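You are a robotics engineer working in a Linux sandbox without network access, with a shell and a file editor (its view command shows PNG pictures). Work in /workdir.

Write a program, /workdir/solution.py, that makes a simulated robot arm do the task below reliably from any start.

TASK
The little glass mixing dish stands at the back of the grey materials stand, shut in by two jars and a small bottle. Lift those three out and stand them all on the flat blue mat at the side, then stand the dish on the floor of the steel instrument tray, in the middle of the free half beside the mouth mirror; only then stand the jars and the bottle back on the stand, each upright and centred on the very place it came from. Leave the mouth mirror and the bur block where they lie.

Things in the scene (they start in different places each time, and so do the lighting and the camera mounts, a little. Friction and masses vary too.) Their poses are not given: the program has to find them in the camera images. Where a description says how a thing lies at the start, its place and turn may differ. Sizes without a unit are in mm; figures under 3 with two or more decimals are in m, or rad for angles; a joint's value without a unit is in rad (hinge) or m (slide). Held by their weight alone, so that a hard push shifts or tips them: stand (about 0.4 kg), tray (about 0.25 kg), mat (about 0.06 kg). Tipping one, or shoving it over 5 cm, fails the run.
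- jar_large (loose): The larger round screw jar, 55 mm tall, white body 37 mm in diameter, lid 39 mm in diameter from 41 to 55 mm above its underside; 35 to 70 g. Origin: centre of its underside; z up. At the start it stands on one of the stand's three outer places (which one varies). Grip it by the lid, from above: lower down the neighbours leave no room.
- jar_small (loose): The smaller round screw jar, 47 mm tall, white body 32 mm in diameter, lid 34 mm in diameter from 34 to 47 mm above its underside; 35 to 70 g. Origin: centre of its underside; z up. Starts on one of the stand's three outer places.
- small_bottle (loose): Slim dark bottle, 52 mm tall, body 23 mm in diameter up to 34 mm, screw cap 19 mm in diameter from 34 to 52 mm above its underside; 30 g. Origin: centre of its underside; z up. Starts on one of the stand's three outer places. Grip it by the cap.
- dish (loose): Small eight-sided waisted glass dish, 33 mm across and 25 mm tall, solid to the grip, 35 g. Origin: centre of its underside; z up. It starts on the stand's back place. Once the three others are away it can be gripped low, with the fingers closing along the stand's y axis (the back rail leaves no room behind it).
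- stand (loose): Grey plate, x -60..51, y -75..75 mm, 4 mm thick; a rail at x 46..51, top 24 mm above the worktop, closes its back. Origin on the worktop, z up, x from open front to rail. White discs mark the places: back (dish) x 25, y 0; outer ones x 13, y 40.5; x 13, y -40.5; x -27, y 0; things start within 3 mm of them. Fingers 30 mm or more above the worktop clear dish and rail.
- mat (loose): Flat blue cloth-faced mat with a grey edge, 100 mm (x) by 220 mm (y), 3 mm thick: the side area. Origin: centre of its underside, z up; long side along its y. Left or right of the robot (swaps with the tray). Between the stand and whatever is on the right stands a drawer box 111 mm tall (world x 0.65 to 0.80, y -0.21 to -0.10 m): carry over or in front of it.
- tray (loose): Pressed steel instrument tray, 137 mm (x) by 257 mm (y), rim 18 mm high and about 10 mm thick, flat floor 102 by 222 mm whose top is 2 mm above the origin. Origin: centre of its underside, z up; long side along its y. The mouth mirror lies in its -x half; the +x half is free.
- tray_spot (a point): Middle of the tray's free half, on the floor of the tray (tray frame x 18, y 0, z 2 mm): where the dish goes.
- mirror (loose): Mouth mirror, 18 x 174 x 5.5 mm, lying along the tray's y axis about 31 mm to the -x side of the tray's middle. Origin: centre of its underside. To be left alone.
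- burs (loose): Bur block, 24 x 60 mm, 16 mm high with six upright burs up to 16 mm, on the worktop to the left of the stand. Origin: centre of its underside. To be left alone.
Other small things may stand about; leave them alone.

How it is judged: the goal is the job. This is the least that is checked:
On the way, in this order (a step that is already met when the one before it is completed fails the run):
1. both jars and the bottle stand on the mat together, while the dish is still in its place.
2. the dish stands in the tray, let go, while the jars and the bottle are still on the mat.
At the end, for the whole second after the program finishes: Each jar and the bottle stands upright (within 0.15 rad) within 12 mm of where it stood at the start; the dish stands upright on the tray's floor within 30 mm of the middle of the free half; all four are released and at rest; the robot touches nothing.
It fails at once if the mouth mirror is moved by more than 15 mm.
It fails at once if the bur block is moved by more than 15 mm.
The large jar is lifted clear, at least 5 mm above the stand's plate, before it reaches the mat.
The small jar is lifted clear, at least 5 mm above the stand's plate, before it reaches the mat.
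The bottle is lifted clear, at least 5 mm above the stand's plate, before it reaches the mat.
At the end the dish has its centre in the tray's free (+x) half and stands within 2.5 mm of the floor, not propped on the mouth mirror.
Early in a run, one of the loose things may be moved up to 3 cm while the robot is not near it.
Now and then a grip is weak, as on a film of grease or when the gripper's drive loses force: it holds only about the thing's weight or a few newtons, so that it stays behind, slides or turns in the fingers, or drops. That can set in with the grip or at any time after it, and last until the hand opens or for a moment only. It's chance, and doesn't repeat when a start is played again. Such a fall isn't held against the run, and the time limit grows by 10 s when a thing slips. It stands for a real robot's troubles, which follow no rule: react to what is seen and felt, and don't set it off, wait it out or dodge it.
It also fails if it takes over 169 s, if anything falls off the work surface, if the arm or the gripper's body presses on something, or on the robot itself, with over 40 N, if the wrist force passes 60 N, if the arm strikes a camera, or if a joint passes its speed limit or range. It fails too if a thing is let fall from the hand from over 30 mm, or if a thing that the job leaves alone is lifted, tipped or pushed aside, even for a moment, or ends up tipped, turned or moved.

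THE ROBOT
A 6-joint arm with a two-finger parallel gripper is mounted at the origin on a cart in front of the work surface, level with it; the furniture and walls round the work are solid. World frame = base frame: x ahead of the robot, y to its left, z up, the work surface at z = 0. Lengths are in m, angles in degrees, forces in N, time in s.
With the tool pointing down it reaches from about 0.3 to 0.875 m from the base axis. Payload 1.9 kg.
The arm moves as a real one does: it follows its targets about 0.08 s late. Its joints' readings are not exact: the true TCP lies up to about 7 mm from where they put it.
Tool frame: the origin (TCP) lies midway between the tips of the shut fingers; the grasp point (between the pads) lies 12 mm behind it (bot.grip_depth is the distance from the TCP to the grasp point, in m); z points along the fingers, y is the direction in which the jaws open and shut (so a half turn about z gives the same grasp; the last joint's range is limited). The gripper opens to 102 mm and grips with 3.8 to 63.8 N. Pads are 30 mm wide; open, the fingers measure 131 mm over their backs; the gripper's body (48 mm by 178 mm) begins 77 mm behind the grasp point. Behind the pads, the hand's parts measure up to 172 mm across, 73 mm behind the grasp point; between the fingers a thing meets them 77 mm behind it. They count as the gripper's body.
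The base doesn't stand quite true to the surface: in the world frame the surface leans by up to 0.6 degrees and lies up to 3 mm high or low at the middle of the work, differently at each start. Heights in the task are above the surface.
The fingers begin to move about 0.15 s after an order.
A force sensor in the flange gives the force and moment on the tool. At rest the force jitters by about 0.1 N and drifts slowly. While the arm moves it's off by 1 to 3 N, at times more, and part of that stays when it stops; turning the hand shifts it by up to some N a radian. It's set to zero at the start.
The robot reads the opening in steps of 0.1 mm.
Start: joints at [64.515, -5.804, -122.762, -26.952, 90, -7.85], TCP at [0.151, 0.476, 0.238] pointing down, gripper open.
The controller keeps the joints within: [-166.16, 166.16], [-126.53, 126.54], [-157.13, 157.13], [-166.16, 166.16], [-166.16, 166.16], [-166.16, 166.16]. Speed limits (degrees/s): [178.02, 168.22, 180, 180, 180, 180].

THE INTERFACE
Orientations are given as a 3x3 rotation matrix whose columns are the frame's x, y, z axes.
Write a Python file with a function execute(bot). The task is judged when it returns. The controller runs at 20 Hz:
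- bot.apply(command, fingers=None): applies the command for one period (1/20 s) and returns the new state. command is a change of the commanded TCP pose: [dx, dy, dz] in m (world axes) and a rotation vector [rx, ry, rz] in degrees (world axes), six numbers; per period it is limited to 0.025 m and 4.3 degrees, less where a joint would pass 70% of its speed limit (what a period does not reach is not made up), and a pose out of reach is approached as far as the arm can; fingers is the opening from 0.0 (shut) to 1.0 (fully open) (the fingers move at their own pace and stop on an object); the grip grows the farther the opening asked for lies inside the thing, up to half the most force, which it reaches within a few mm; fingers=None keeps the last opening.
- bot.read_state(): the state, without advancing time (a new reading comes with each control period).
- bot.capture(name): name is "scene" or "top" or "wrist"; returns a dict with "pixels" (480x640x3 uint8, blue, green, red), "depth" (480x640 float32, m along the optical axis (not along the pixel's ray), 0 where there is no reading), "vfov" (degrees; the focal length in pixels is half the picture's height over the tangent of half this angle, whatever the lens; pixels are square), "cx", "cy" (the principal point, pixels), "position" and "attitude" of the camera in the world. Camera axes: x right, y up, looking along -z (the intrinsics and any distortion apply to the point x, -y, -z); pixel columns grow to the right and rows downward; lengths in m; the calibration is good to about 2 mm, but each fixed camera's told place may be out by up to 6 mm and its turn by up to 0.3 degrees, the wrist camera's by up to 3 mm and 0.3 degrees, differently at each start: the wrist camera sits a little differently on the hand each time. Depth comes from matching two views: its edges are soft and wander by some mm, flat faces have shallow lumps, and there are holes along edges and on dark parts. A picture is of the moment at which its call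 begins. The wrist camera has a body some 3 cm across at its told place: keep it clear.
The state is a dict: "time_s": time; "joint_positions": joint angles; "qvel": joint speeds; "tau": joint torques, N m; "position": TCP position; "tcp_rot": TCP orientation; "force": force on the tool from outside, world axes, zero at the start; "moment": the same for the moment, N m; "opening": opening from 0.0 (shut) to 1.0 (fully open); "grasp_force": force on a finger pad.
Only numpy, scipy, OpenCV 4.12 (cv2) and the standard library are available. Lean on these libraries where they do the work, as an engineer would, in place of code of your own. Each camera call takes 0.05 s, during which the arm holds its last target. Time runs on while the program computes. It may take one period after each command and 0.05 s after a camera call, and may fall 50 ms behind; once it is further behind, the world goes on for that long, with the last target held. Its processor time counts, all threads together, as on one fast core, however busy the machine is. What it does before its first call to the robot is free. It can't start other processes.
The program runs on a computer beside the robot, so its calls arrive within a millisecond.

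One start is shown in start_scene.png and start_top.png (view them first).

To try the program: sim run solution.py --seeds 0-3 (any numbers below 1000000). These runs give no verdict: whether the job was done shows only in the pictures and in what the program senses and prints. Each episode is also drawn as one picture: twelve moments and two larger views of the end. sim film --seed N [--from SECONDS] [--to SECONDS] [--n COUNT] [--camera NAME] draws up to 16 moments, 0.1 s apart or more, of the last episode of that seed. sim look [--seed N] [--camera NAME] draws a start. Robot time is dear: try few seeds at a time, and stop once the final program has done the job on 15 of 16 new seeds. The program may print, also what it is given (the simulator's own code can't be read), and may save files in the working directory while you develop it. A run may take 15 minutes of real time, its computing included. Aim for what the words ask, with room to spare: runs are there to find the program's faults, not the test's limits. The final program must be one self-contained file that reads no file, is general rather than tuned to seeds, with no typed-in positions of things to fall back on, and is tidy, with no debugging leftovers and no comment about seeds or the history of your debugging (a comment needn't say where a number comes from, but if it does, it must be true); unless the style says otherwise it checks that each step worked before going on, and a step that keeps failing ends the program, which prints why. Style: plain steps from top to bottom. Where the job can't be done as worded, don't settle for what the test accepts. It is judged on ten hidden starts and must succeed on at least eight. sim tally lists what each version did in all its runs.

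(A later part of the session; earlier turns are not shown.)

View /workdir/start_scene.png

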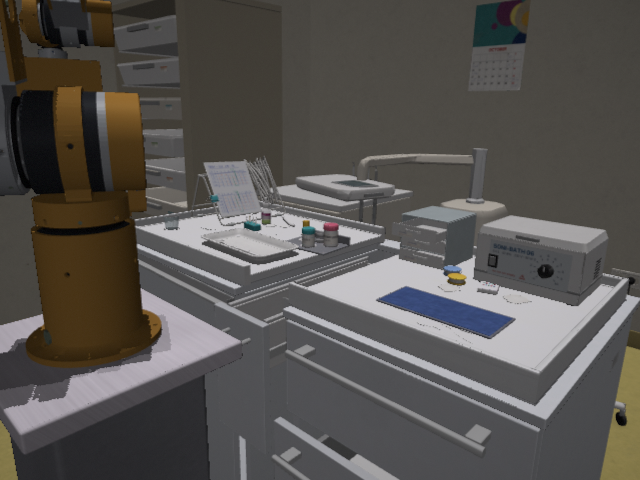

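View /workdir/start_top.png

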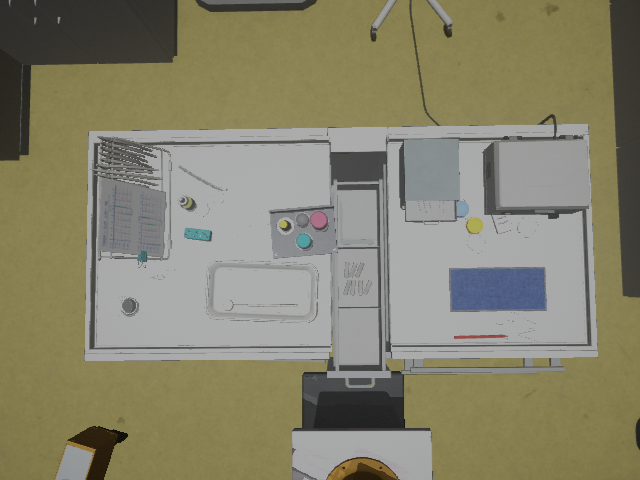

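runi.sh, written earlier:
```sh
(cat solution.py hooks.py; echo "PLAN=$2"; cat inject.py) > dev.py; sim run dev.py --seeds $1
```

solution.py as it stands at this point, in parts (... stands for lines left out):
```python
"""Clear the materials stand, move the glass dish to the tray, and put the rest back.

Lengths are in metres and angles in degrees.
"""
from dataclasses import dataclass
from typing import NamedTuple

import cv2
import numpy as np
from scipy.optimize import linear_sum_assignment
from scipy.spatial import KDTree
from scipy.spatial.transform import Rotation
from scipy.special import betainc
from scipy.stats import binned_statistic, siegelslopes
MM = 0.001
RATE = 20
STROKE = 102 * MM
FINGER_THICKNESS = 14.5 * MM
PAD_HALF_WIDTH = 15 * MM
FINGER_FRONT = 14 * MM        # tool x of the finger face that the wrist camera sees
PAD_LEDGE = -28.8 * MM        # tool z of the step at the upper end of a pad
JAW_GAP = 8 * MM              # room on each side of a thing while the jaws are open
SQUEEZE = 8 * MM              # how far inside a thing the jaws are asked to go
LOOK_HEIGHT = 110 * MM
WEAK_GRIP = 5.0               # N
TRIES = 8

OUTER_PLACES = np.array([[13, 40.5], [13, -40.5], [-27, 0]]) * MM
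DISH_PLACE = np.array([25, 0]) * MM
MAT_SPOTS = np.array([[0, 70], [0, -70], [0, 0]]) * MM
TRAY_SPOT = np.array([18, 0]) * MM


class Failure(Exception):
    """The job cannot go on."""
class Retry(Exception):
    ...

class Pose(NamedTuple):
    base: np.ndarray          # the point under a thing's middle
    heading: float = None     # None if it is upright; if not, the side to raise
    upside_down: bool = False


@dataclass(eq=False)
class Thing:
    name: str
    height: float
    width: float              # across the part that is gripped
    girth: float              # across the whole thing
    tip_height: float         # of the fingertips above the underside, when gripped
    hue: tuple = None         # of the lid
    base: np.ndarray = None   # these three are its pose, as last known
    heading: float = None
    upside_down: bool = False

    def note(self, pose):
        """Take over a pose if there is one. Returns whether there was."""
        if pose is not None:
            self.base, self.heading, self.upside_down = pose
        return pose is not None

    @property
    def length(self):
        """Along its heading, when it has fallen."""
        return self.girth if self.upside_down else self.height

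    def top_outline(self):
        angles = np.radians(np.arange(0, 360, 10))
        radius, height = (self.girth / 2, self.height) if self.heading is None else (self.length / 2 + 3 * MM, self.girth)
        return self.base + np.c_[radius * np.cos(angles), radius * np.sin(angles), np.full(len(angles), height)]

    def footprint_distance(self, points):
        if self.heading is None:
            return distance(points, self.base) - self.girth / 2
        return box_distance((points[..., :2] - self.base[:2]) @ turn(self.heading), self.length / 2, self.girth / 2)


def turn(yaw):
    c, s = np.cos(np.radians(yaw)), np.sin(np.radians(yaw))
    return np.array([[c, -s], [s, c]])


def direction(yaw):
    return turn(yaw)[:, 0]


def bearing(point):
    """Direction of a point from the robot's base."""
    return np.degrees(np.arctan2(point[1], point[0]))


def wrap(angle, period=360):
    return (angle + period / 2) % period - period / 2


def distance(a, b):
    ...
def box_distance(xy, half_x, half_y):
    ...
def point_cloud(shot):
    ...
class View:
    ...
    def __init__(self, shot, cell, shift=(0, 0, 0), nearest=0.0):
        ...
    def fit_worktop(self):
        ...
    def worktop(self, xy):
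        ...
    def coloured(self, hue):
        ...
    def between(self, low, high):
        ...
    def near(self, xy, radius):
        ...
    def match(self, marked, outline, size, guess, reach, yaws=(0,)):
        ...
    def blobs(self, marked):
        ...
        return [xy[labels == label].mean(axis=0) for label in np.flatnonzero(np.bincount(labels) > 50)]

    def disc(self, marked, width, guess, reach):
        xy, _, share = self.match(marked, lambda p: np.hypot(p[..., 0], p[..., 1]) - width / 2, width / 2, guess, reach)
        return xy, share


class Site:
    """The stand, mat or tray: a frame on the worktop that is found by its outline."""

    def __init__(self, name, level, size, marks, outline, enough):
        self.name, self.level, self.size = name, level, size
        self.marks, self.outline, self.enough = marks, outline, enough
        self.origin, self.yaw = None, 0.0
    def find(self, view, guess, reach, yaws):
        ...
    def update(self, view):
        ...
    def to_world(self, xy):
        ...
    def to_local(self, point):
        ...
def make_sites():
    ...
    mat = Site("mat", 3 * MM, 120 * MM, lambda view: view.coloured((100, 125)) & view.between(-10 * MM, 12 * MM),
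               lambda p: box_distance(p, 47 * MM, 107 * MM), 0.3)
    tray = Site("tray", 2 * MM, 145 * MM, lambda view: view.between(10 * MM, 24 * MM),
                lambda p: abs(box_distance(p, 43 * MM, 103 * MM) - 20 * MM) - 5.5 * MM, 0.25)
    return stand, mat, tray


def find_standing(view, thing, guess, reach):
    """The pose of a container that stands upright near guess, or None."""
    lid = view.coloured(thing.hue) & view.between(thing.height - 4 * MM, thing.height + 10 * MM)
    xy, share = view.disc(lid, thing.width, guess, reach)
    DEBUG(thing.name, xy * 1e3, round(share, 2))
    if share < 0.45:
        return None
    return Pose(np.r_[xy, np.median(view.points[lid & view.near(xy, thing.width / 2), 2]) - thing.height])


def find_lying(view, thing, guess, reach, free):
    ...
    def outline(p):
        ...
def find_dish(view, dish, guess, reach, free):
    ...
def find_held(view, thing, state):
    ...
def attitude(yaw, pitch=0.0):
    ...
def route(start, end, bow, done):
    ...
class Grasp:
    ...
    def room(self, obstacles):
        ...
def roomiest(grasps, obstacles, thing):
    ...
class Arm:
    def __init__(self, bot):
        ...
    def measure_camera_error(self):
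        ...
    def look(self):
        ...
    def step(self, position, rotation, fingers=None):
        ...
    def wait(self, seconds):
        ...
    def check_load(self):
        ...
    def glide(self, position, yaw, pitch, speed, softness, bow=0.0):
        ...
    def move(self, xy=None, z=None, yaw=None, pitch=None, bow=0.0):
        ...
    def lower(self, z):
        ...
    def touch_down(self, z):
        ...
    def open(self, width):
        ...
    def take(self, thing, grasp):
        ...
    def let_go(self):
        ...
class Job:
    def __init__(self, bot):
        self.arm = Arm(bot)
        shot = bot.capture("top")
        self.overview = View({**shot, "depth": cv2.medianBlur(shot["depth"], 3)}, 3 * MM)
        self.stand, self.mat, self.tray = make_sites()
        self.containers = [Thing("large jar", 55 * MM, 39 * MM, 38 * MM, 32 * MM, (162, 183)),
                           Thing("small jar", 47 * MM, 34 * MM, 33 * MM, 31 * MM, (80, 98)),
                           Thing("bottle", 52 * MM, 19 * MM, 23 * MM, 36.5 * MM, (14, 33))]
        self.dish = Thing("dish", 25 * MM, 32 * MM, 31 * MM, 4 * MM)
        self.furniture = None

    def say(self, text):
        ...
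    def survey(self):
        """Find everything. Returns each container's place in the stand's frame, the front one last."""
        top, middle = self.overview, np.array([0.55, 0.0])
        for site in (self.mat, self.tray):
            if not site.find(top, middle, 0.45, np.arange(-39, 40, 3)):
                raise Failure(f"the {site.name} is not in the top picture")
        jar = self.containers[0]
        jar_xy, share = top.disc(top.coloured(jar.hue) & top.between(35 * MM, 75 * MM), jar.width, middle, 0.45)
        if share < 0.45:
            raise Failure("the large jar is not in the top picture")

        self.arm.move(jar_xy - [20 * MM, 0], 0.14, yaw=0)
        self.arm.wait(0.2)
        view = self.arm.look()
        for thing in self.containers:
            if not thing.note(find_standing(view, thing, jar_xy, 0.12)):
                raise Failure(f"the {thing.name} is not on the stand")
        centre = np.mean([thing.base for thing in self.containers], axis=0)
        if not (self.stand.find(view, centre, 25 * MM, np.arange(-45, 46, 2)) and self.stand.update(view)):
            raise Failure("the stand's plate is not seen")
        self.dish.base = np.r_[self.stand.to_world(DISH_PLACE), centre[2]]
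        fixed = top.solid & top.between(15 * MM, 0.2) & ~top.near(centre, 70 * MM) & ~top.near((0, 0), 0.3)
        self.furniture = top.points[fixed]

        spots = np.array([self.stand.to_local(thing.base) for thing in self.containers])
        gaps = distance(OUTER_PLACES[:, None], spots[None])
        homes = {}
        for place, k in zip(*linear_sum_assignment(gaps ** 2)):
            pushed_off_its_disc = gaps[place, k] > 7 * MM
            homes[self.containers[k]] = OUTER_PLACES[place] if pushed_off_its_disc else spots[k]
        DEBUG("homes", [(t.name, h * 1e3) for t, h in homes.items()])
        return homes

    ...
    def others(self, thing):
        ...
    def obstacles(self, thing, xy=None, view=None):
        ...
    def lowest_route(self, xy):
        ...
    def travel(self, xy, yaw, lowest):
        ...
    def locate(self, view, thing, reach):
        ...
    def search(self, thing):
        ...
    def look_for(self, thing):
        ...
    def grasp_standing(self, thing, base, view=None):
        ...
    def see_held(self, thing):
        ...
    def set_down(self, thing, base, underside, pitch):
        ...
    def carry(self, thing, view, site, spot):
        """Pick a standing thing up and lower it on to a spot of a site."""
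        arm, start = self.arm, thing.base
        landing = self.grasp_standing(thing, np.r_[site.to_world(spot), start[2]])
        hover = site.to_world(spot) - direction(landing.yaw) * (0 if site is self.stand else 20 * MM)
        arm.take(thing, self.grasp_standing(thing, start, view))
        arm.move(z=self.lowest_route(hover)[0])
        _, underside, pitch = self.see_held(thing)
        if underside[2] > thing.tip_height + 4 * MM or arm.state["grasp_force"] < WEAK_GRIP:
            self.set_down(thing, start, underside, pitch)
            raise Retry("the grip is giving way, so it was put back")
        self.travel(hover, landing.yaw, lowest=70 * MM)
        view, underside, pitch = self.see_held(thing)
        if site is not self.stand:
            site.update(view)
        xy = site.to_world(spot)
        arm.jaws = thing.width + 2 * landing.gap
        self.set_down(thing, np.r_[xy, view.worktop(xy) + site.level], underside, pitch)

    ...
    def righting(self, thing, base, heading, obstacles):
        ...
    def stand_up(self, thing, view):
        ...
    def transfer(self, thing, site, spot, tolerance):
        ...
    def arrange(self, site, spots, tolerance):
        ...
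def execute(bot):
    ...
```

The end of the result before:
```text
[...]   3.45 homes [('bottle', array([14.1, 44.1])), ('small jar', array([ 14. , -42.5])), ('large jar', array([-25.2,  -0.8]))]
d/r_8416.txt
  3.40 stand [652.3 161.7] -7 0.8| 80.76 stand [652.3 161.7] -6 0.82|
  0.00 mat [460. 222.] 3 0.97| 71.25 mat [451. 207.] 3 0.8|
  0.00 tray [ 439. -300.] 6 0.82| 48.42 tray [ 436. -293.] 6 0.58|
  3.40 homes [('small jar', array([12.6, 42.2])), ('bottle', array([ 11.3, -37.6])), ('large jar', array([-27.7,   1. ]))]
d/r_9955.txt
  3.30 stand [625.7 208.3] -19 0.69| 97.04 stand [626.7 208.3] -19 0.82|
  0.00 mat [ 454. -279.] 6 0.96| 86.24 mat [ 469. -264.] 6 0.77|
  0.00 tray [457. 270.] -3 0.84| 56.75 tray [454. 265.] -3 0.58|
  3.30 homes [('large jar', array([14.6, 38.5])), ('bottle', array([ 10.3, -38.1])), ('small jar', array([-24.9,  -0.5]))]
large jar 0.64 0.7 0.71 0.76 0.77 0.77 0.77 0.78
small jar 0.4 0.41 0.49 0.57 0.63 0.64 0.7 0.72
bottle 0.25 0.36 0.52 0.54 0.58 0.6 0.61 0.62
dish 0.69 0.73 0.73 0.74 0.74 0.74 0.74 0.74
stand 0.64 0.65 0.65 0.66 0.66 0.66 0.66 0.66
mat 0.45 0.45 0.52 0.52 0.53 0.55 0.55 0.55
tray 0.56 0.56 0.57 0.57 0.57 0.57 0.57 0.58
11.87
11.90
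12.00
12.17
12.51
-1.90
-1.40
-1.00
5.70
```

```bash
cd /workdir; head -14 d/r_474.txt; python3 - <<'E'
s=open('solution.py').read()
def rep(a,b):
    global s
    assert a in s,a
    s=s.replace(a,b)
a=s.index("        self.arm.move(jar_xy - [20"); b=s.index("        self.dish.base = ")
s=s[:a]+'''        centre = jar_xy
        for height in (0.16, 0.12):           # the second look is from squarely in front of all three
            self.arm.move(centre[:2] - [55 * MM, 0], height, yaw=0)
            self.arm.wait(0.25)
            view = self.arm.look()
            for thing in self.containers:
                if not thing.note(find_standing(view, thing, centre, 0.12)):
                    raise Failure(f"the {thing.name} is not on the stand")
            centre = np.mean([thing.base for thing in self.containers], axis=0)
        if not self.stand.find(view, centre, 25 * MM, np.arange(-45, 46)):
            raise Failure("the stand's plate is not seen")
'''+s[b:]
rep("gaps[place, k] > 7 * MM","gaps[place, k] > 10 * MM")
a=s.index("class Site:"); b=s.index("def find_standing")
s=s[:a]+'''@dataclass(eq=False)
class Site:
    """The stand, mat or tray: a frame on the worktop that is found by its outline."""
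    name: str
    level: float              # of the face that things stand on, above the worktop
    size: float               # greatest reach of the outline from the origin
    marks: Callable           # view -> the points that could belong to it
    outline: Callable         # xy in its frame -> signed distance
    enough: float             # share of the outline that must be seen
    steady: float = 0.0       # a smaller change of place than this is taken for noise
    origin: np.ndarray = None
    yaw: float = 0.0

    def find(self, view, guess, reach, yaws):
        origin, yaw, share = view.match(self.marks(view), self.outline, self.size, guess, reach, yaws)
        DEBUG(self.name, origin * 1e3, yaw, round(share, 2))
        if share < self.enough:
            return False
        if self.origin is None or distance(origin, self.origin) >= self.steady or abs(yaw - self.yaw) > 2:
            self.origin, self.yaw = origin, yaw
        return True

    def update(self, view):
        return self.find(view, self.origin, 50 * MM, self.yaw + np.arange(-8, 9))

    def to_world(self, xy):
        return self.origin + turn(self.yaw) @ xy

    def to_local(self, point):
        return turn(-self.yaw) @ (point[:2] - self.origin)


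def make_sites():
    stand = Site("stand", level=4 * MM, size=97 * MM, enough=0.5, steady=3.5 * MM,
                 marks=lambda view: view.solid & view.between(2 * MM, 65 * MM),
                 outline=lambda p: box_distance(p + [4.5 * MM, 0], 55.5 * MM, 75 * MM))
    mat = Site("mat", level=3 * MM, size=120 * MM, enough=0.3,
               marks=lambda view: view.coloured(BLUE) & view.between(-10 * MM, 12 * MM),
               outline=lambda p: box_distance(p, 47 * MM, 107 * MM))
    tray = Site("tray", level=2 * MM, size=145 * MM, enough=0.25,
                marks=lambda view: view.between(10 * MM, 24 * MM),
                outline=lambda p: abs(box_distance(p, 43 * MM, 103 * MM) - 20 * MM) - 5.5 * MM)
    return stand, mat, tray


'''+s[b:]
rep("import NamedTuple","import Callable, NamedTuple")
rep("(162, 183))","PINK)");rep("(80, 98))","TEAL)");rep("(14, 33))","YELLOW)")
rep("\nOUTER_PLACES =","\nPINK, TEAL, YELLOW, BLUE = (162, 183), (80, 98), (14, 33), (100, 125)      # OpenCV hue ranges\n\n# Places in the frames of the stand, the mat and the tray.\nOUTER_PLACES =")
rep("""        hover = site.to_world(spot) - direction(landing.yaw) * (0 if site is self.stand else 20 * MM)
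""","")
rep("self.lowest_route(hover)","self.lowest_route(landing.tcp[:2])")
rep("self.travel(hover, landing.yaw, lowest=70 * MM)","self.travel(landing.tcp[:2], landing.yaw, lowest=55 * MM)")
rep("""        if site is not self.stand:
            site.update(view)
""","""        if not site.update(view) and site is not self.stand:
            DEBUG("SITE NOT SEEN")
""")
open('solution.py','w').write(s)
E
cat solution.py
```

```text
  0.00 camera [ 0.4  2.1 -0.5]
  0.00 mat [442. 273.] 6 0.95
  0.00 tray [ 472. -318.] -9 0.87
  3.52 large jar [670. 227.] 0.8
  3.52 small jar [650. 143.] 0.72
  3.52 bottle [624. 197.] 0.67
  3.52 stand [650. 189.] -11 0.67
  3.52 stand [650. 189.] -10 0.68
  3.52 homes [('large jar', array([13.1, 40.9])), ('small jar', array([  8. , -45.3])), ('bottle', array([-27. ,   3.4]))]
  3.52 route 68.76 0.00
  4.33 large jar [670. 228.] 0.81
  4.33 stand [650. 189.] -10 0.69
  4.33 small jar [650. 143.] 0.7
  4.33 bottle [624. 197.] 0.67
"""Clear the materials stand, move the glass dish to the tray, and put the rest back.

Lengths are in metres and angles in degrees.
"""
from dataclasses import dataclass
from typing import Callable, NamedTuple

import cv2
import numpy as np
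from scipy.optimize import linear_sum_assignment
from scipy.spatial import KDTree
from scipy.spatial.transform import Rotation
from scipy.special import betainc
from scipy.stats import binned_statistic, siegelslopes

MM = 0.001
RATE = 20
STROKE = 102 * MM
FINGER_THICKNESS = 14.5 * MM
PAD_HALF_WIDTH = 15 * MM
FINGER_FRONT = 14 * MM        # tool x of the finger face that the wrist camera sees
PAD_LEDGE = -28.8 * MM        # tool z of the step at the upper end of a pad
JAW_GAP = 8 * MM              # room on each side of a thing while the jaws are open
SQUEEZE = 8 * MM              # how far inside a thing the jaws are asked to go
LOOK_HEIGHT = 110 * MM
WEAK_GRIP = 5.0               # N
TRIES = 8

PINK, TEAL, YELLOW, BLUE = (162, 183), (80, 98), (14, 33), (100, 125)      # OpenCV hue ranges

# Places in the frames of the stand, the mat and the tray.
OUTER_PLACES = np.array([[13, 40.5], [13, -40.5], [-27, 0]]) * MM
DISH_PLACE = np.array([25, 0]) * MM
MAT_SPOTS = np.array([[0, 70], [0, -70], [0, 0]]) * MM
TRAY_SPOT = np.array([18, 0]) * MM


class Failure(Exception):
    """The job cannot go on."""


class Retry(Exception):
    """This attempt at a step went wrong."""


class Pose(NamedTuple):
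    base: np.ndarray          # the point under a thing's middle
    heading: float = None     # None if it is upright; if not, the side to raise
    upside_down: bool = False


@dataclass(eq=False)
class Thing:
    name: str
    height: float
    width: float              # across the part that is gripped
    girth: float              # across the whole thing
    tip_height: float         # of the fingertips above the underside, when gripped
    hue: tuple = None         # of the lid
    base: np.ndarray = None   # these three are its pose, as last known
    heading: float = None
    upside_down: bool = False

    def note(self, pose):
        """Take over a pose if there is one. Returns whether there was."""
        if pose is not None:
            self.base, self.heading, self.upside_down = pose
        return pose is not None

    @property
    def length(self):
        """Along its heading, when it has fallen."""
        return self.girth if self.upside_down else self.height

    def top_outline(self):
        angles = np.radians(np.arange(0, 360, 10))
        radius, height = (self.girth / 2, self.height) if self.heading is None else (self.length / 2 + 3 * MM, self.girth)
        return self.base + np.c_[radius * np.cos(angles), radius * np.sin(angles), np.full(len(angles), height)]

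    def footprint_distance(self, points):
        if self.heading is None:
            return distance(points, self.base) - self.girth / 2
        return box_distance((points[..., :2] - self.base[:2]) @ turn(self.heading), self.length / 2, self.girth / 2)


def turn(yaw):
    c, s = np.cos(np.radians(yaw)), np.sin(np.radians(yaw))
    return np.array([[c, -s], [s, c]])


def direction(yaw):
    return turn(yaw)[:, 0]


def bearing(point):
    """Direction of a point from the robot's base."""
    return np.degrees(np.arctan2(point[1], point[0]))


def wrap(angle, period=360):
    return (angle + period / 2) % period - period / 2


def distance(a, b):
    return np.linalg.norm(a[..., :2] - b[..., :2], axis=-1)


def box_distance(xy, half_x, half_y):
    """Signed distance to a rectangle centred on the origin."""
    dx, dy = abs(xy[..., 0]) - half_x, abs(xy[..., 1]) - half_y
    return np.hypot(np.maximum(dx, 0), np.maximum(dy, 0)) + np.minimum(np.maximum(dx, dy), 0)


# ---------------------------------------------------------------- seeing

def point_cloud(shot):
    depth = shot["depth"]
    focal = depth.shape[0] / 2 / np.tan(np.radians(shot["vfov"]) / 2)
    row, col = np.indices(depth.shape, dtype=np.float32)
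    local = np.dstack([(col - shot["cx"]) / focal * depth, (shot["cy"] - row) / focal * depth, -depth])
    return cv2.transform(local.astype(np.float32), np.c_[shot["attitude"], shot["position"]])


class View:
    """One picture as world points, each with its colour and its height above the worktop."""

    def __init__(self, shot, cell, shift=(0, 0, 0), nearest=0.0):
        depth = shot["depth"]
        filled = cv2.medianBlur(depth, 3)
        step = cv2.morphologyEx(filled, cv2.MORPH_GRADIENT, np.ones((3, 3), np.uint8))
        points = point_cloud({**shot, "position": shot["position"] + shift})
        keep = np.flatnonzero((depth > nearest) & (points[..., 2] > -0.03))
        self.cell = cell
        self.points = points.reshape(-1, 3).take(keep, axis=0)
        self.hsv = cv2.cvtColor(shot["pixels"], cv2.COLOR_BGR2HSV).reshape(-1, 3).take(keep, axis=0)
        self.solid = step.take(keep) < 5 * cell       # not on a soft depth edge
        self.plane = self.fit_worktop()
        self.height = self.points[:, 2] - self.worktop(self.points)

    def fit_worktop(self):
        """The lowest large plane near z = 0."""
        low = self.points[::41].astype(float)
        low = low[abs(low[:, 2]) < 20 * MM]
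        if len(low) < 100:
            raise Failure("the worktop is not in view")
        terms, weight = np.c_[low[:, :2], np.ones(len(low))], np.ones(len(low))
        for _ in range(15):
            plane = np.linalg.lstsq(terms * weight[:, None], low[:, 2] * weight, rcond=None)[0]
            above = low[:, 2] - terms @ plane
            weight = np.sqrt(np.where(above > 0, 0.3, 0.7) / (abs(above) + 0.3 * MM))
        return plane

    def worktop(self, xy):
        a, b, c = self.plane.tolist()
        return a * xy[..., 0] + b * xy[..., 1] + c

    def coloured(self, hue):
        offset = (self.hsv[:, 0].astype(np.int16) + (180 - hue[0])) % 180
        return (offset <= hue[1] - hue[0]) & (self.hsv[:, 1] > 65) & (self.hsv[:, 2] > 35)

    def between(self, low, high):
        return (self.height > low) & (self.height < high)

    def near(self, xy, radius):
        return (self.points[:, 0] - float(xy[0])) ** 2 + (self.points[:, 1] - float(xy[1])) ** 2 < radius ** 2

    def match(self, marked, outline, size, guess, reach, yaws=(0,)):
        """Best place and yaw of a shape among the marked points, and the share of it found.

        outline(xy) is the signed distance to the shape, and size its greatest reach from its origin.
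        """
        cell = self.cell
        half, slack = int(size / cell) + 5, int(reach / cell)
        side = 2 * (half + slack) + 1
        i, j = (np.rint((self.points[:, k] - float(guess[k])) / cell).astype(np.int32) + half + slack for k in (0, 1))
        inside = (i >= 0) & (i < side) & (j >= 0) & (j < side)
        evidence = np.zeros((side, side), np.float32)
        for chosen, value in ((inside & self.solid & (self.height < 70 * MM), -1), (inside & marked, 1)):
            evidence[i[chosen], j[chosen]] = value
        gap = outline(np.moveaxis(np.mgrid[-half:half + 1, -half:half + 1], 0, -1) * cell)
        shape = ((gap <= 0) * 1.0 - ((gap > cell) & (gap < 5 * cell))).astype(np.float32)
        fits = []
        for yaw in yaws:
            turned = cv2.warpAffine(shape, cv2.getRotationMatrix2D((half, half), float(yaw), 1), shape.shape)
            scores = cv2.matchTemplate(evidence, turned, cv2.TM_CCORR)
            col, row = cv2.minMaxLoc(cv2.GaussianBlur(scores, (0, 0), 1))[3]
            fits.append((scores[row, col], yaw, row, col))
        score, yaw, row, col = max(fits)
        return guess[:2] + (np.array([row, col]) - slack) * cell, yaw, score / abs(shape).sum()

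    def blobs(self, marked):
        """Centres of the patches of marked points."""
        xy = self.points[marked, :2]
        if len(xy) == 0:
            return []
        cells = ((xy - xy.min(axis=0)) / (3 * self.cell)).astype(int)
        grid = np.zeros(cells.max(axis=0) + 1, np.uint8)
        grid[cells[:, 0], cells[:, 1]] = 1
        labels = cv2.connectedComponents(grid)[1][cells[:, 0], cells[:, 1]]
        return [xy[labels == label].mean(axis=0) for label in np.flatnonzero(np.bincount(labels) > 50)]

    def disc(self, marked, width, guess, reach):
        xy, _, share = self.match(marked, lambda p: np.hypot(p[..., 0], p[..., 1]) - width / 2, width / 2, guess, reach)
        return xy, share


@dataclass(eq=False)
class Site:
    """The stand, mat or tray: a frame on the worktop that is found by its outline."""
    name: str
    level: float              # of the face that things stand on, above the worktop
    size: float               # greatest reach of the outline from the origin
    marks: Callable           # view -> the points that could belong to it
    outline: Callable         # xy in its frame -> signed distance
    enough: float             # share of the outline that must be seen
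    steady: float = 0.0       # a smaller change of place than this is taken for noise
    origin: np.ndarray = None
    yaw: float = 0.0

    def find(self, view, guess, reach, yaws):
        origin, yaw, share = view.match(self.marks(view), self.outline, self.size, guess, reach, yaws)
        DEBUG(self.name, origin * 1e3, yaw, round(share, 2))
        if share < self.enough:
            return False
        if self.origin is None or distance(origin, self.origin) >= self.steady or abs(yaw - self.yaw) > 2:
            self.origin, self.yaw = origin, yaw
        return True

    def update(self, view):
        return self.find(view, self.origin, 50 * MM, self.yaw + np.arange(-8, 9))

    def to_world(self, xy):
        return self.origin + turn(self.yaw) @ xy

    def to_local(self, point):
        return turn(-self.yaw) @ (point[:2] - self.origin)


def make_sites():
    stand = Site("stand", level=4 * MM, size=97 * MM, enough=0.5, steady=3.5 * MM,
                 marks=lambda view: view.solid & view.between(2 * MM, 65 * MM),
                 outline=lambda p: box_distance(p + [4.5 * MM, 0], 55.5 * MM, 75 * MM))
    mat = Site("mat", level=3 * MM, size=120 * MM, enough=0.3,
               marks=lambda view: view.coloured(BLUE) & view.between(-10 * MM, 12 * MM),
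               outline=lambda p: box_distance(p, 47 * MM, 107 * MM))
    tray = Site("tray", level=2 * MM, size=145 * MM, enough=0.25,
                marks=lambda view: view.between(10 * MM, 24 * MM),
                outline=lambda p: abs(box_distance(p, 43 * MM, 103 * MM) - 20 * MM) - 5.5 * MM)
    return stand, mat, tray


def find_standing(view, thing, guess, reach):
    """The pose of a container that stands upright near guess, or None."""
    lid = view.coloured(thing.hue) & view.between(thing.height - 4 * MM, thing.height + 10 * MM)
    xy, share = view.disc(lid, thing.width, guess, reach)
    DEBUG(thing.name, xy * 1e3, round(share, 2))
    if share < 0.45:
        return None
    return Pose(np.r_[xy, np.median(view.points[lid & view.near(xy, thing.width / 2), 2]) - thing.height])


def find_lying(view, thing, guess, reach, free):
    """The pose of a container that lies on its side near guess, among the free points, or None."""
    half = thing.height / 2
    raised = free & view.solid & view.between(0.65 * thing.girth, thing.girth + 20 * MM)
    coloured = view.coloured(thing.hue)
    crest = raised & coloured & (view.height > thing.girth - 7 * MM) & view.near(guess, reach + half)

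    def outline(p):
        return box_distance(p, half, 0.45 * np.where(p[..., 0] > half - 20 * MM, thing.width, thing.girth))

    fits = []
    for blob in view.blobs(crest):
        for headings in (np.arange(-90, 90, 3), np.arange(90, 270, 3)):
            xy, heading, share = view.match(raised, outline, np.hypot(half, thing.girth / 2), blob, half, headings)
            lid = raised & view.near(xy + direction(heading) * (half - 7 * MM), 7 * MM)
            middle = view.points[raised & view.near(xy, 6 * MM), 2]
            if share < 0.45 or not lid.any() or len(middle) < 10:
                continue
            top, lid_share = np.percentile(middle, 80), coloured[lid].mean()
            if lid_share > 0.5 and top - view.worktop(xy) < thing.height - MM:
                DEBUG("lying", thing.name, xy * 1e3, heading, round(share, 2), lid_share)
                fits.append((share + lid_share, Pose(np.r_[xy, top - thing.girth], heading)))
    return max(fits, key=lambda fit: fit[0])[1] if fits else None


def find_dish(view, dish, guess, reach, free):
    """The pose of the dish, or None. From above it is a bowl if upright, flat if upside down, a saddle on its side."""
    raised = free & view.between(13 * MM, 45 * MM)
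    xy, share = view.disc(raised, dish.width, guess, reach)
    body = view.points[raised & view.solid & view.near(xy, 18 * MM)] - np.r_[xy, 0]
    x, y, z = body[np.hypot(body[:, 0], body[:, 1]) < 10 * MM].T
    if share < 0.45 or len(z) < 50:
        return None
    a, b, c = np.linalg.lstsq(np.c_[x * x, 2 * x * y, y * y, x, y, np.ones(len(z))], z, rcond=None)[0][:3]
    bends, axes = np.linalg.eigh([[a, b], [b, c]])       # per metre
    top = np.percentile(body[:, 2], 97)
    DEBUG("dish", xy * 1e3, bends, round(share, 2))
    if top - view.worktop(xy) < dish.height - 3 * MM:
        return None
    if bends[0] > 12:
        return Pose(np.r_[xy, top - dish.height])
    if bends[0] > -12:
        return Pose(np.r_[xy, top - dish.height], bearing(xy) + 90, upside_down=True)
    heading = bearing(axes[:, 1])
    ridge = body[body[:, 2] > top - 5 * MM]
    along, across = (ridge[:, :2] @ turn(heading)).T
    middle = np.percentile(along, [2, 98]).mean(), np.median(across)
    waist = (abs(along - middle[0]) < 6 * MM) & (abs(across - middle[1]) < 4 * MM)
    if np.count_nonzero(waist) < 10:
        return None
    mouth_ahead = np.polyfit(along[waist], ridge[waist, 2], 1)[0] < 0       # the waist is nearer the mouth
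    return Pose(np.r_[xy + turn(heading) @ middle, top - dish.girth], heading if mouth_ahead else heading + 180)


def find_held(view, thing, state):
    """Underside of the thing in the hand, in the tool frame, and the pitch that sets it upright; or None."""
    chosen = view.solid & view.near(state["position"], thing.width / 2 + 15 * MM)
    chosen &= view.coloured(thing.hue) if thing.hue else view.hsv[:, 2] > 45
    points = (view.points[chosen] - state["position"]) @ state["tcp_rot"]
    points = points[(points[:, 2] < 8 * MM) & (points[:, 2] > -40 * MM) & (abs(points[:, 1]) < thing.width / 2 - 2 * MM)]
< truncated lines 336-546 >
....tray):
            if not site.find(top, middle, 0.45, np.arange(-39, 40, 3)):
                raise Failure(f"the {site.name} is not in the top picture")
        jar = self.containers[0]
        jar_xy, share = top.disc(top.coloured(jar.hue) & top.between(35 * MM, 75 * MM), jar.width, middle, 0.45)
        if share < 0.45:
            raise Failure("the large jar is not in the top picture")

        centre = jar_xy
        for height in (0.16, 0.12):           # the second look is from squarely in front of all three
            self.arm.move(centre[:2] - [55 * MM, 0], height, yaw=0)
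            self.arm.wait(0.25)
            view = self.arm.look()
            for thing in self.containers:
                if not thing.note(find_standing(view, thing, centre, 0.12)):
                    raise Failure(f"the {thing.name} is not on the stand")
            centre = np.mean([thing.base for thing in self.containers], axis=0)
        if not self.stand.find(view, centre, 25 * MM, np.arange(-45, 46)):
            raise Failure("the stand's plate is not seen")
        self.dish.base = np.r_[self.stand.to_world(DISH_PLACE), centre[2]]
        fixed = top.solid & top.between(15 * MM, 0.2) & ~top.near(centre, 70 * MM) & ~top.near((0, 0), 0.3)
        self.furniture = top.points[fixed]

        spots = np.array([self.stand.to_local(thing.base) for thing in self.containers])
        gaps = distance(OUTER_PLACES[:, None], spots[None])
        homes = {}
        for place, k in zip(*linear_sum_assignment(gaps ** 2)):
            pushed_off_its_disc = gaps[place, k] > 10 * MM
            homes[self.containers[k]] = OUTER_PLACES[place] if pushed_off_its_disc else spots[k]
        DEBUG("homes", [(t.name, h * 1e3) for t, h in homes.items()])
        return homes

    # ------------------------------------------------------------ keeping clear

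    def others(self, thing):
        return [other for other in (*self.containers, self.dish) if other is not thing]

    def obstacles(self, thing, xy=None, view=None):
        """Points on the tops of all that is not the thing: near xy if given, and as seen in view if given."""
        parts = [other.top_outline() for other in self.others(thing)]
        rail = np.array([self.stand.to_world([x * MM, y * MM]) for x in (46, 51) for y in range(-78, 79, 4)])
        parts.append(np.c_[rail, self.overview.worktop(rail) + 24 * MM])
        if view is None:
            parts.append(self.furniture)
        else:
            seen = view.points[view.solid & (view.points[:, 2] > thing.base[2] + 6 * MM) & (view.height < 90 * MM)][::4]
            parts += [seen[thing.footprint_distance(seen) > 4 * MM], self.furniture[self.furniture[:, 2] > 70 * MM]]
        points = np.vstack(parts)
        return points if xy is None else points[distance(points, xy) < 0.25]

    def lowest_route(self, xy):
        """The TCP height at which the hand and its load clear the way to xy, and the bow that allows it."""
        load, start = self.arm.load, self.arm.position[:2]
        points, routes = self.obstacles(load), []
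        for bow in (0, 30 * MM, 60 * MM) if abs(xy[1] - start[1]) > 0.3 else (0,):
            way = [route(start, xy, bow, done) for done in np.linspace(0, 1, 80)]
            aside = KDTree(way).query(points[:, :2], distance_upper_bound=0.12)[0]
            under_load = points[aside < 38 * MM, 2].max(initial=25 * MM) + (load.tip_height if load else 0)
            under_fingers = points[aside < (55 * MM if load else 80 * MM), 2].max(initial=0)
            under_body = points[aside < 110 * MM, 2].max(initial=0) - 80 * MM
            routes.append((max(under_load, under_fingers, under_body) + 15 * MM, bow))
        return min(routes, key=lambda each: each[0] + 0.1 * each[1])

    def travel(self, xy, yaw, lowest):
        """Rise as far as needed and cross to xy."""
        height, bow = self.lowest_route(xy)
        DEBUG("route", height * 1e3, bow * 1e3)
        if self.arm.position[2] < height - 2 * MM:
            self.arm.move(z=height)
        self.arm.move(xy, max(height, lowest), yaw, bow=bow)
        self.arm.wait(0.15)

    # ------------------------------------------------------------ finding a thing

    def locate(self, view, thing, reach):
        """The thing's pose, if it is within reach of where it was last known to be."""
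        free = np.ones(len(view.points), bool)
        for other in self.others(thing):
            free &= ~view.near(other.base, other.girth / 2)
        if thing is self.dish:
            return find_dish(view, thing, thing.base, reach, free)
        return find_standing(view, thing, thing.base, reach) or find_lying(view, thing, thing.base, reach, free)

    def search(self, thing):
        """Look from higher up all round the place where a thing was lost."""
        for offset in ([0, 0], [-0.14, 0], [0.14, 0], [0, -0.25], [0, 0.25]):
            xy = thing.base[:2] + offset - [50 * MM, 0]
            self.travel(np.clip(xy, [0.38, -0.38], [0.70, 0.38]), 0, lowest=0.2)
            pose = self.locate(self.arm.look(), thing, 0.35)
            if pose and distance(self.furniture, pose.base).min() > 6 * MM:
                return pose
        raise Failure(f"the {thing.name} cannot be found")

    def look_for(self, thing):
        """Look down on a thing until it is seen at rest, and note all else that is in the picture."""
        arm = self.arm
        for _ in range(12):
            ahead, aside = (thing.base[:2] - arm.position[:2]) @ turn(arm.yaw)
            clear_of_fingers = -8 * MM < ahead < 70 * MM and abs(aside) < 35 * MM + ahead
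            if not clear_of_fingers or abs(arm.position[2] - LOOK_HEIGHT) > 25 * MM:
                self.travel(thing.base[:2] - [15 * MM, 0], 0, lowest=LOOK_HEIGHT)
            view, expected = arm.look(), thing.base
            if not thing.note(self.locate(view, thing, 60 * MM)):
                thing.note(self.search(thing))
            elif distance(thing.base, expected) < 2 * MM:
                break
            arm.wait(0.25)
        else:
            raise Failure(f"the {thing.name} does not come to rest")
        for site in (self.stand, self.mat, self.tray):
            if distance(site.origin, thing.base) < 0.8 * site.size:
                site.update(view)
        for other in self.containers:
            if other is not thing and distance(other.base, thing.base) < 0.12:
                other.note(self.locate(view, other, 45 * MM))
        return view

    # ------------------------------------------------------------ moving a thing that stands

    def grasp_standing(self, thing, base, view=None):
        """The grasp from above that leaves most room round a thing standing at base."""
        tcp = base + [0, 0, thing.tip_height]
        if thing is self.dish and distance(base, self.tray.to_world(TRAY_SPOT)) < 10 * MM:
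            return Grasp(tcp, self.tray.yaw, thing.width)
        if thing is self.dish and distance(base, self.stand.to_world(DISH_PLACE)) < 10 * MM:
            towards_rail = max(self.stand.to_local(base)[0] - 24 * MM, 0)
            return Grasp(tcp - np.r_[direction(self.stand.yaw) * towards_rail, 0], self.stand.yaw, thing.width)
        grasps = [Grasp(tcp, yaw, thing.width, gap=gap) for gap in (JAW_GAP, JAW_GAP / 2) for yaw in range(-90, 91, 5)]
        return roomiest(grasps, self.obstacles(thing, base, view), thing)

    def see_held(self, thing):
        """A picture, with the underside of the thing in the tool frame and the pitch that sets it upright."""
        view = self.arm.look()
        held = find_held(view, thing, self.arm.state)
        if held is None and self.arm.state["grasp_force"] < 0.1:
            raise Retry("it is no longer in the hand")
        underside, pitch = held or (np.array([0, 0, thing.tip_height]), 0)
        return view, underside, pitch

    def set_down(self, thing, base, underside, pitch):
        arm = self.arm
        tcp = base - attitude(arm.yaw, pitch).apply(underside)
        arm.move(tcp[:2], arm.position[2] + max(underside[2] - thing.tip_height, 0), pitch=pitch)
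        arm.touch_down(tcp[2])
        thing.base = base

    def carry(self, thing, view, site, spot):
        """Pick a standing thing up and lower it on to a spot of a site."""
        arm, start = self.arm, thing.base
        landing = self.grasp_standing(thing, np.r_[site.to_world(spot), start[2]])
        arm.take(thing, self.grasp_standing(thing, start, view))
        arm.move(z=self.lowest_route(landing.tcp[:2])[0])
        _, underside, pitch = self.see_held(thing)
        if underside[2] > thing.tip_height + 4 * MM or arm.state["grasp_force"] < WEAK_GRIP:
            self.set_down(thing, start, underside, pitch)
            raise Retry("the grip is giving way, so it was put back")
        self.travel(landing.tcp[:2], landing.yaw, lowest=55 * MM)
        view, underside, pitch = self.see_held(thing)
        if not site.update(view) and site is not self.stand:
            DEBUG("SITE NOT SEEN")
        xy = site.to_world(spot)
        arm.jaws = thing.width + 2 * landing.gap
        self.set_down(thing, np.r_[xy, view.worktop(xy) + site.level], underside, pitch)

    # ------------------------------------------------------------ standing a fallen thing up

    def righting(self, thing, base, heading, obstacles):
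        """For a thing lying at base: the room to spare, the leaning grasp, and the hand's pose once it stands.

        The hand leans over the thing's top, grips, and swings a quarter turn. The arm can only lean this far sideways.
        """
        if abs(abs(wrap(heading - bearing(base))) - 90) > 20 or not 0.42 < np.hypot(*base[:2]) < 0.72:
            return -np.inf, None, None
        from_underside = max(thing.length / 2 - 6 * MM, 14 * MM)
        xy = base[:2] + direction(heading) * (from_underside - thing.length / 2)
        options = []
        for yaw, sign in ((heading, 1), (heading + 180, -1)):
            yaw = bearing(base) + wrap(yaw - bearing(base))
            before = Grasp(np.r_[xy, base[2] + 14 * MM], yaw, thing.girth, pitch=45 * sign)
            after = Grasp(np.r_[xy, base[2] + from_underside], yaw, thing.girth, pitch=-45 * sign)
            options.append((min(before.room(obstacles), after.room(obstacles)), before, after))
        return max(options, key=lambda option: min(option[0], 15 * MM) - 0.01 * MM * abs(option[1].yaw - self.arm.yaw))

    def stand_up(self, thing, view):
        """Stand a fallen thing up where it lies or, lacking room, first lay it where there is some."""
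        arm = self.arm
        room, before, after = self.righting(thing, thing.base, thing.heading, self.obstacles(thing, thing.base, view))
        DEBUG("righting room", room * 1e3)
        if room > 5 * MM and thing.base[2] - view.worktop(thing.base) < 7 * MM:
            self.say(f"standing the {thing.name} up")
            arm.take(thing, before)
            arm.move(z=after.tcp[2] + 30 * MM)
            arm.move(pitch=after.pitch)
            arm.touch_down(after.tcp[2])
            return

        self.say(f"taking the fallen {thing.name} to where there is room")
        tcp = thing.base + [0, 0, thing.girth / 2 - 7 * MM]
        grasps = [Grasp(tcp + np.r_[direction(yaw) * shift * MM, 0], yaw, width, gap=gap)
                  for yaw, width in ((wrap(thing.heading, 180), thing.girth), (wrap(thing.heading + 90, 180), thing.length))
                  for shift in (0, -4, 4, -8, 8) for gap in (JAW_GAP, JAW_GAP / 2)]
        grasp = roomiest(grasps, self.obstacles(thing, thing.base, view), thing)
        spots = [(self.mat, [0, y * MM]) for y in range(-70, 71, 14)] + [(self.stand, [-15 * MM, y * MM]) for y in (-30, 0, 30)]
        options = []
        for site, spot in spots:
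            xy = site.to_world(spot)
            base = np.r_[xy, view.worktop(xy) + site.level]
            obstacles = self.obstacles(thing, xy)
            for heading in bearing(xy) + np.array([-102, -90, -78, 78, 90, 102]):
                swing = wrap(heading - thing.heading)
                offset = grasp.tcp - thing.base
                laid = Grasp(base + np.r_[turn(swing) @ offset[:2], offset[2]], grasp.yaw + swing, grasp.width)
                if abs(laid.yaw - bearing(xy)) < 120:
                    free = distance(obstacles, xy).min() - thing.length / 2 - 5 * MM
                    room = min(self.righting(thing, base, heading, obstacles)[0], laid.room(obstacles), free)
                    options.append((room, min(room, 20 * MM) - 0.02 * distance(xy, thing.base) - 0.02 * MM * abs(swing), laid, base))
        room, _, laid, base = max(options, key=lambda option: option[1])
        DEBUG("station", room * 1e3, laid)
        if room < 3 * MM:
            raise Failure(f"there is no room to stand the {thing.name} up")
        arm.take(thing, grasp)
        self.travel(laid.tcp[:2], laid.yaw, lowest=0)
        arm.touch_down(laid.tcp[2])
        thing.base = base

    # ------------------------------------------------------------ checked steps

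    def transfer(self, thing, site, spot, tolerance):
        """Work on a thing until it is seen standing on its spot. Returns False if it stood there already."""
        for attempt in range(TRIES):
            view = self.look_for(thing)
            miss = distance(thing.base, site.to_world(spot))
            if thing.heading is None and miss < tolerance:
                if attempt:
                    self.say(f"the {thing.name} stands on the {site.name}, {miss / MM:.1f} mm from its spot")
                return attempt > 0
            blocked = any(other.footprint_distance(site.to_world(spot)) < thing.girth / 2 + 2 * MM for other in self.others(thing))
            if thing.heading is None and blocked:
                self.say(f"the {thing.name} must wait until its spot is clear")
                return True
            try:
                if thing.heading is None:
                    self.carry(thing, view, site, spot)
                else:
                    self.stand_up(thing, view)
            except Retry as trouble:
                self.say(f"{thing.name}: {trouble}")
            self.arm.let_go()
        raise Failure(f"the {thing.name} could not be stood on the {site.name}")

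    def arrange(self, site, spots, tolerance):
        """Stand things on their spots, in the order given, until all are seen there together."""
        for _ in range(4):
            if not any([self.transfer(thing, site, spot, tolerance) for thing, spot in spots]):
                return
        raise Failure(f"things do not stay in place on the {site.name}")


def execute(bot):
    try:
        job = Job(bot)
        homes = job.survey()
        job.arrange(job.mat, list(zip(homes, MAT_SPOTS)), 15 * MM)
        job.arrange(job.tray, [(job.dish, TRAY_SPOT)], 6 * MM)
        job.arrange(job.stand, list(reversed(homes.items())), 4 * MM)
        print("Done.")
    except Failure as reason:
        print(f"Stopped: {reason}.")
```

```bash
cd /workdir; grep "small jar \[" d/r_474.txt | head -6; python3 - <<'E'
s=open('solution.py').read()
def rep(a,b):
    global s
    assert a in s,a
    s=s.replace(a,b)
rep("""        if not site.update(view) and site is not self.stand:
            DEBUG("SITE NOT SEEN")
""","""        if site is not self.stand:            # the stand is seen better with an empty hand
            site.update(view)
""")
rep("""        grasps = [Grasp(tcp, yaw, thing.width, gap=gap) for gap""","""        tcp[2] = max(tcp[2], base[2] + LOWEST_TIPS)
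        grasps = [Grasp(tcp, yaw, thing.width, gap=gap) for gap""")
rep("LOOK_HEIGHT = 110 * MM\n","LOWEST_TIPS = 7 * MM          # beside a strayed thing the fingertips stay above mirror, mat and plate\nLOOK_HEIGHT = 110 * MM\n")
rep("""        arm.take(thing, self.grasp_standing(thing, start, view))
""","""        grasp = self.grasp_standing(thing, start, view)
        arm.take(thing, grasp)
""")
rep("""        if underside[2] > thing.tip_height + 4 * MM or""","""        slid = underside[2] - (grasp.tcp[2] - start[2])
        if slid > 4 * MM or""")
rep("base[2] + 14 * MM], yaw","base[2] + 16 * MM], yaw")
a=s.index("    def stand_up("); b=s.index("    # ------------------------------------------------------------ checked steps")
s=s[:a]+'''    def stand_up(self, thing, view):
        """Stand a fallen thing up where it lies or, if it lies badly for that, first lay it better."""
        arm = self.arm
        around = self.obstacles(thing, thing.base, view)
        lies_flat = thing.base[2] - view.worktop(thing.base) < 7 * MM
        room, before, after = self.righting(thing, thing.base, thing.heading, around)
        DEBUG("righting room", room * 1e3)
        if lies_flat and room > 5 * MM:
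            self.say(f"standing the {thing.name} up")
            arm.take(thing, before)
            arm.move(z=after.tcp[2] + 30 * MM)
            arm.move(pitch=after.pitch)
            arm.touch_down(after.tcp[2])
            return

        self.say(f"laying the fallen {thing.name} so that it can be stood up")
        tcp = thing.base + [0, 0, max(thing.girth / 2 - 7 * MM, LOWEST_TIPS)]
        grasps = [Grasp(tcp + np.r_[direction(yaw) * shift * MM, 0], yaw, width, gap=gap)
                  for yaw, width in ((wrap(thing.heading, 180), thing.girth), (wrap(thing.heading + 90, 180), thing.length))
                  for shift in (0, -4, 4, -8, 8) for gap in (JAW_GAP, JAW_GAP / 2)]
        grasp = roomiest(grasps, around, thing)
        places = [(thing.base, around)] if lies_flat else []
        for site, spots in ((self.mat, MAT_WORK_SPOTS), (self.stand, STAND_WORK_SPOTS)):
            for xy in map(site.to_world, spots):
                places.append((np.r_[xy, view.worktop(xy) + site.level], self.obstacles(thing, xy)))
        base, laid = self.best_laying(thing, grasp, places)
        arm.take(thing, grasp)
        self.travel(laid.tcp[:2], laid.yaw, lowest=0)
        arm.touch_down(laid.tcp[2])
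        thing.base = base

    def best_laying(self, thing, grasp, places):
        """Of the places, each with its obstacles, the best for standing the thing up, and the hand's pose to lay it there."""
        options, offset = [], grasp.tcp - thing.base
        for base, obstacles in places:
            free = distance(obstacles, base).min(initial=1.0) - thing.length / 2
            for heading in bearing(base) + np.array([-102, -90, -78, 78, 90, 102]):
                swing = wrap(heading - thing.heading)
                laid = Grasp(base + np.r_[turn(swing) @ offset[:2], offset[2]], grasp.yaw + swing, grasp.width)
                room = min(free, laid.room(obstacles), self.righting(thing, base, heading, obstacles)[0])
                if room > 7 * MM and abs(laid.yaw - bearing(base)) < 120:
                    options.append((min(room, 20 * MM) - 0.02 * distance(base, thing.base) - 0.02 * MM * abs(swing), base, laid))
        if not options:
            raise Failure(f"there is no room to stand the {thing.name} up")
        DEBUG("station", max(options, key=lambda option: option[0])[:2], len(options))
        return max(options, key=lambda option: option[0])[1:]

'''+s[b:]
rep("TRAY_SPOT = np.array([18, 0]) * MM\n","TRAY_SPOT = np.array([18, 0]) * MM\nMAT_WORK_SPOTS = np.array([[0, y] for y in range(-70, 71, 14)]) * MM      # for standing a fallen thing up\nSTAND_WORK_SPOTS = np.array([[-20, y] for y in (-40, -20, 0, 20, 40)]) * MM\n")
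rep("""        job.arrange(job.mat, list(zip(homes, MAT_SPOTS)), 15 * MM)
        job.arrange(job.tray, [(job.dish, TRAY_SPOT)], 6 * MM)
        job.arrange(job.stand, list(reversed(homes.items())), 4 * MM)
""","""        parking = list(zip(homes, MAT_SPOTS))

        # 1. The jars and the bottle go on to the mat.
        job.arrange(job.mat, parking, tolerance=15 * MM)

        # 2. The dish goes into the tray; the three must still be standing on the mat.
        job.arrange(job.tray, [(job.dish, TRAY_SPOT)], tolerance=6 * MM)
        job.arrange(job.mat, parking, tolerance=15 * MM)

        # 3. The three go back to their places, in reverse order.
        job.arrange(job.stand, list(reversed(homes.items())), tolerance=4 * MM)
""")
open('solution.py','w').write(s)
E
cat > flip.py <<'E'
_su=Job.stand_up; _f=[0]
def _bad_su(self,thing,view):
    if not _f[0] and self.righting(thing,thing.base,thing.heading,self.obstacles(thing,thing.base,view))[0]>.005: _f[0]=1; thing.heading+=180; print('INJECT wrong end')
    _su(self,thing,view)
Job.stand_up=_bad_su
E
rm d/r_*; sh runi.sh 20 "{4:(('tray',(18,40)),50,-62)}"; (cat solution.py hooks.py; echo "PLAN={4:(('stand',(-90,0)),-100,62)}"; cat inject.py flip.py) > dev.py; sim run dev.py --seeds 21;  grep -h -E "homes|##|dish \[|station|righting|grip 3[0-2]|grip 2" d/r_*.txt
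```

```text
  3.52 small jar [650. 143.] 0.72
  4.33 small jar [650. 143.] 0.7
 15.04 small jar [650. 143.] 0.8
 23.29 small jar [432.1 174.3] 0.8
 32.49 small jar [432.1 174.3] 0.81
 34.64 small jar [432.1 175.3] 0.8
seed 20: ran (121.32 s, 0.87 s of it while the program computed)
  peaks (forces smoothed over 0.04 s; joint_speed as a share of its limit): {'wrist_N': 6.55, 'joint_speed': 0.43}
  printed:
     13.7 s: the large jar stands on the mat, 1.0 mm from its spot
     23.7 s: the small jar stands on the mat, 1.5 mm from its spot
     32.5 s: the bottle stands on the mat, 0.0 mm from its spot
    INJECT dish 47.0
     47.0 s: dish: injected
     51.6 s: laying the fallen dish so that it can be stood up
     61.7 s: standing the dish up
     85.5 s: the dish stands on the tray, 1.4 mm from its spot
     99.2 s: the bottle stands on the stand, 1.0 mm from its spot
    108.9 s: the small jar stands on the stand, 1.0 mm from its spot
    118.8 s: the large jar stands on the stand, 1.0 mm from its spot
    Done.
    log d/r_737
seed 20 drawn, picture: /workdir/pics/film_29_20.png
1 run
seed 21: ran (155.82 s, 1.12 s of it while the program computed)
  peaks (forces smoothed over 0.04 s; joint_speed as a share of its limit): {'wrist_N': 10.51, 'joint_speed': 0.46}
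  printed:
     14.9 s: the bottle stands on the mat, 1.0 mm from its spot
     27.9 s: the small jar stands on the mat, 0.2 mm from its spot
     41.3 s: the large jar stands on the mat, 0.0 mm from its spot
    INJECT dish 56.4
     56.4 s: dish: injected
     59.7 s: laying the fallen dish so that it can be stood up
    INJECT wrong end
     68.8 s: standing the dish up
     80.6 s: standing the dish up
     91.2 s: standing the dish up
    111.6 s: the dish stands on the tray, 1.0 mm from its spot
    127.2 s: the large jar stands on the stand, 1.0 mm from its spot
    140.8 s: the small jar stands on the stand, 1.0 mm from its spot
    153.1 s: the bottle stands on the stand, 0.0 mm from its spot
    Done.
    log d/r_3744
seed 21 drawn, picture: /workdir/pics/film_30_21.png
1 run
  3.80 homes [('bottle', array([11. , 46.2])), ('small jar', array([ 10.7, -38.5])), ('large jar', array([-27.2,   0. ]))]
 14.88 ##  14.9 s: the bottle stands on the mat, 1.0 mm from its spot
 27.93 ##  27.9 s: the small jar stands on the mat, 0.2 mm from its spot
 41.28 ##  41.3 s: the large jar stands on the mat, 0.0 mm from its spot
 47.53 dish [626.9 202. ] [28.5 30.4] 0.76
 47.83 dish [626.9 202. ] [31.2 33.3] 0.78
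 50.98 grip 31.47 31.90
 56.43 ## INJECT dish 56.40
 56.43 ##  56.4 s: dish: injected
 59.38 dish [537.4 225.7] [-45.6  14.5] 0.59
 59.68 dish [537.6 225.9] [-44.1  15.8] 0.6
 59.68 righting room -inf
 59.68 ##  59.7 s: laying the fallen dish so that it can be stood up
 59.68 station (np.float64(0.01312486783059282), array([0.6, 0.2, 0. ])) 15
 64.39 grip 24.85 31.76
 68.79 dish [585.9 213.2] [-46.2  48.2] 0.68
 68.79 ## INJECT wrong end
 68.79 righting room 13.97
 68.79 ##  68.8 s: standing the dish up
 73.94 grip 29.44 31.90
 80.34 dish [585.6 218.5] [-1.1  3.7] 0.77
 80.64 dish [585.6 219.5] [-2.3  0.1] 0.78
 80.64 righting room 12.85
 80.64 ##  80.6 s: standing the dish up
 84.34 grip 28.23 31.06
 90.94 dish [578.  223.6] [-38.8  36.7] 0.7
 91.24 dish [577.5 224.3] [-40.3  42.4] 0.67
 91.24 righting room 15.94
 91.24 ##  91.2 s: standing the dish up
 94.79 grip 29.71 31.90
101.79 dish [575.5 228.2] [29.2 31.6] 0.77
102.09 dish [575.5 229.2] [30.2 33.1] 0.77
106.34 grip 31.47 31.90
111.64 dish [465.9 231.8] [29.1 35.5] 0.78
111.64 ## 111.6 s: the dish stands on the tray, 1.0 mm from its spot
111.64 dish [465.9 231.8] [30.3 34.6] 0.77
127.23 ## 127.2 s: the large jar stands on the stand, 1.0 mm from its spot
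140.80 ## 140.8 s: the small jar stands on the stand, 1.0 mm from its spot
153.10 ## 153.1 s: the bottle stands on the stand, 0.0 mm from its spot
154.15 ## Done.
  4.30 homes [('large jar', array([11.5, 39.3])), ('small jar', array([ 12.1, -41.2])), ('bottle', array([-26.6,   2.1]))]
 13.65 ##  13.7 s: the large jar stands on the mat, 1.0 mm from its spot
 23.70 ##  23.7 s: the small jar stands on the mat, 1.5 mm from its spot
 32.50 ##  32.5 s: the bottle stands on the mat, 0.0 mm from its spot
 37.15 dish [676.9 161.3] [35.  37.7] 0.76
 37.45 dish [676.9 160.3] [33.1 42. ] 0.76
 40.40 grip 31.60 31.90
 47.05 ## INJECT dish 47.00
 47.05 ##  47.0 s: dish: injected
 50.00 dish [ 497.2 -337.3] [-52.8  42.7] 0.67
 51.65 dish [ 495. -337.] [-45.6  47.9] 0.66
 51.65 righting room -1.53
 51.65 ##  51.6 s: laying the fallen dish so that it can be stood up
 51.65 station (np.float64(0.008913262024633972), array([0.6, 0.1, 0. ])) 15
 55.24 grip 24.85 31.89
 61.74 dish [638.3 117.8] [-40.7  50. ] 0.69
 61.74 righting room 16.46
 61.74 ##  61.7 s: standing the dish up
 66.89 grip 29.98 31.90
 73.39 dish [639.  115.1] [30.5 35.1] 0.77
 73.69 dish [640.  115.1] [30.9 35.3] 0.77
 78.34 grip 30.25 31.90
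 85.45 dish [ 494.8 -344.8] [31.1 35.7] 0.78
 85.45 ##  85.5 s: the dish stands on the tray, 1.4 mm from its spot
 85.45 dish [ 494.8 -344.8] [30.  35.6] 0.78
 99.21 ##  99.2 s: the bottle stands on the stand, 1.0 mm from its spot
108.91 ## 108.9 s: the small jar stands on the stand, 1.0 mm from its spot
118.76 ## 118.8 s: the large jar stands on the stand, 1.0 mm from its spot
119.66 ## Done.
```

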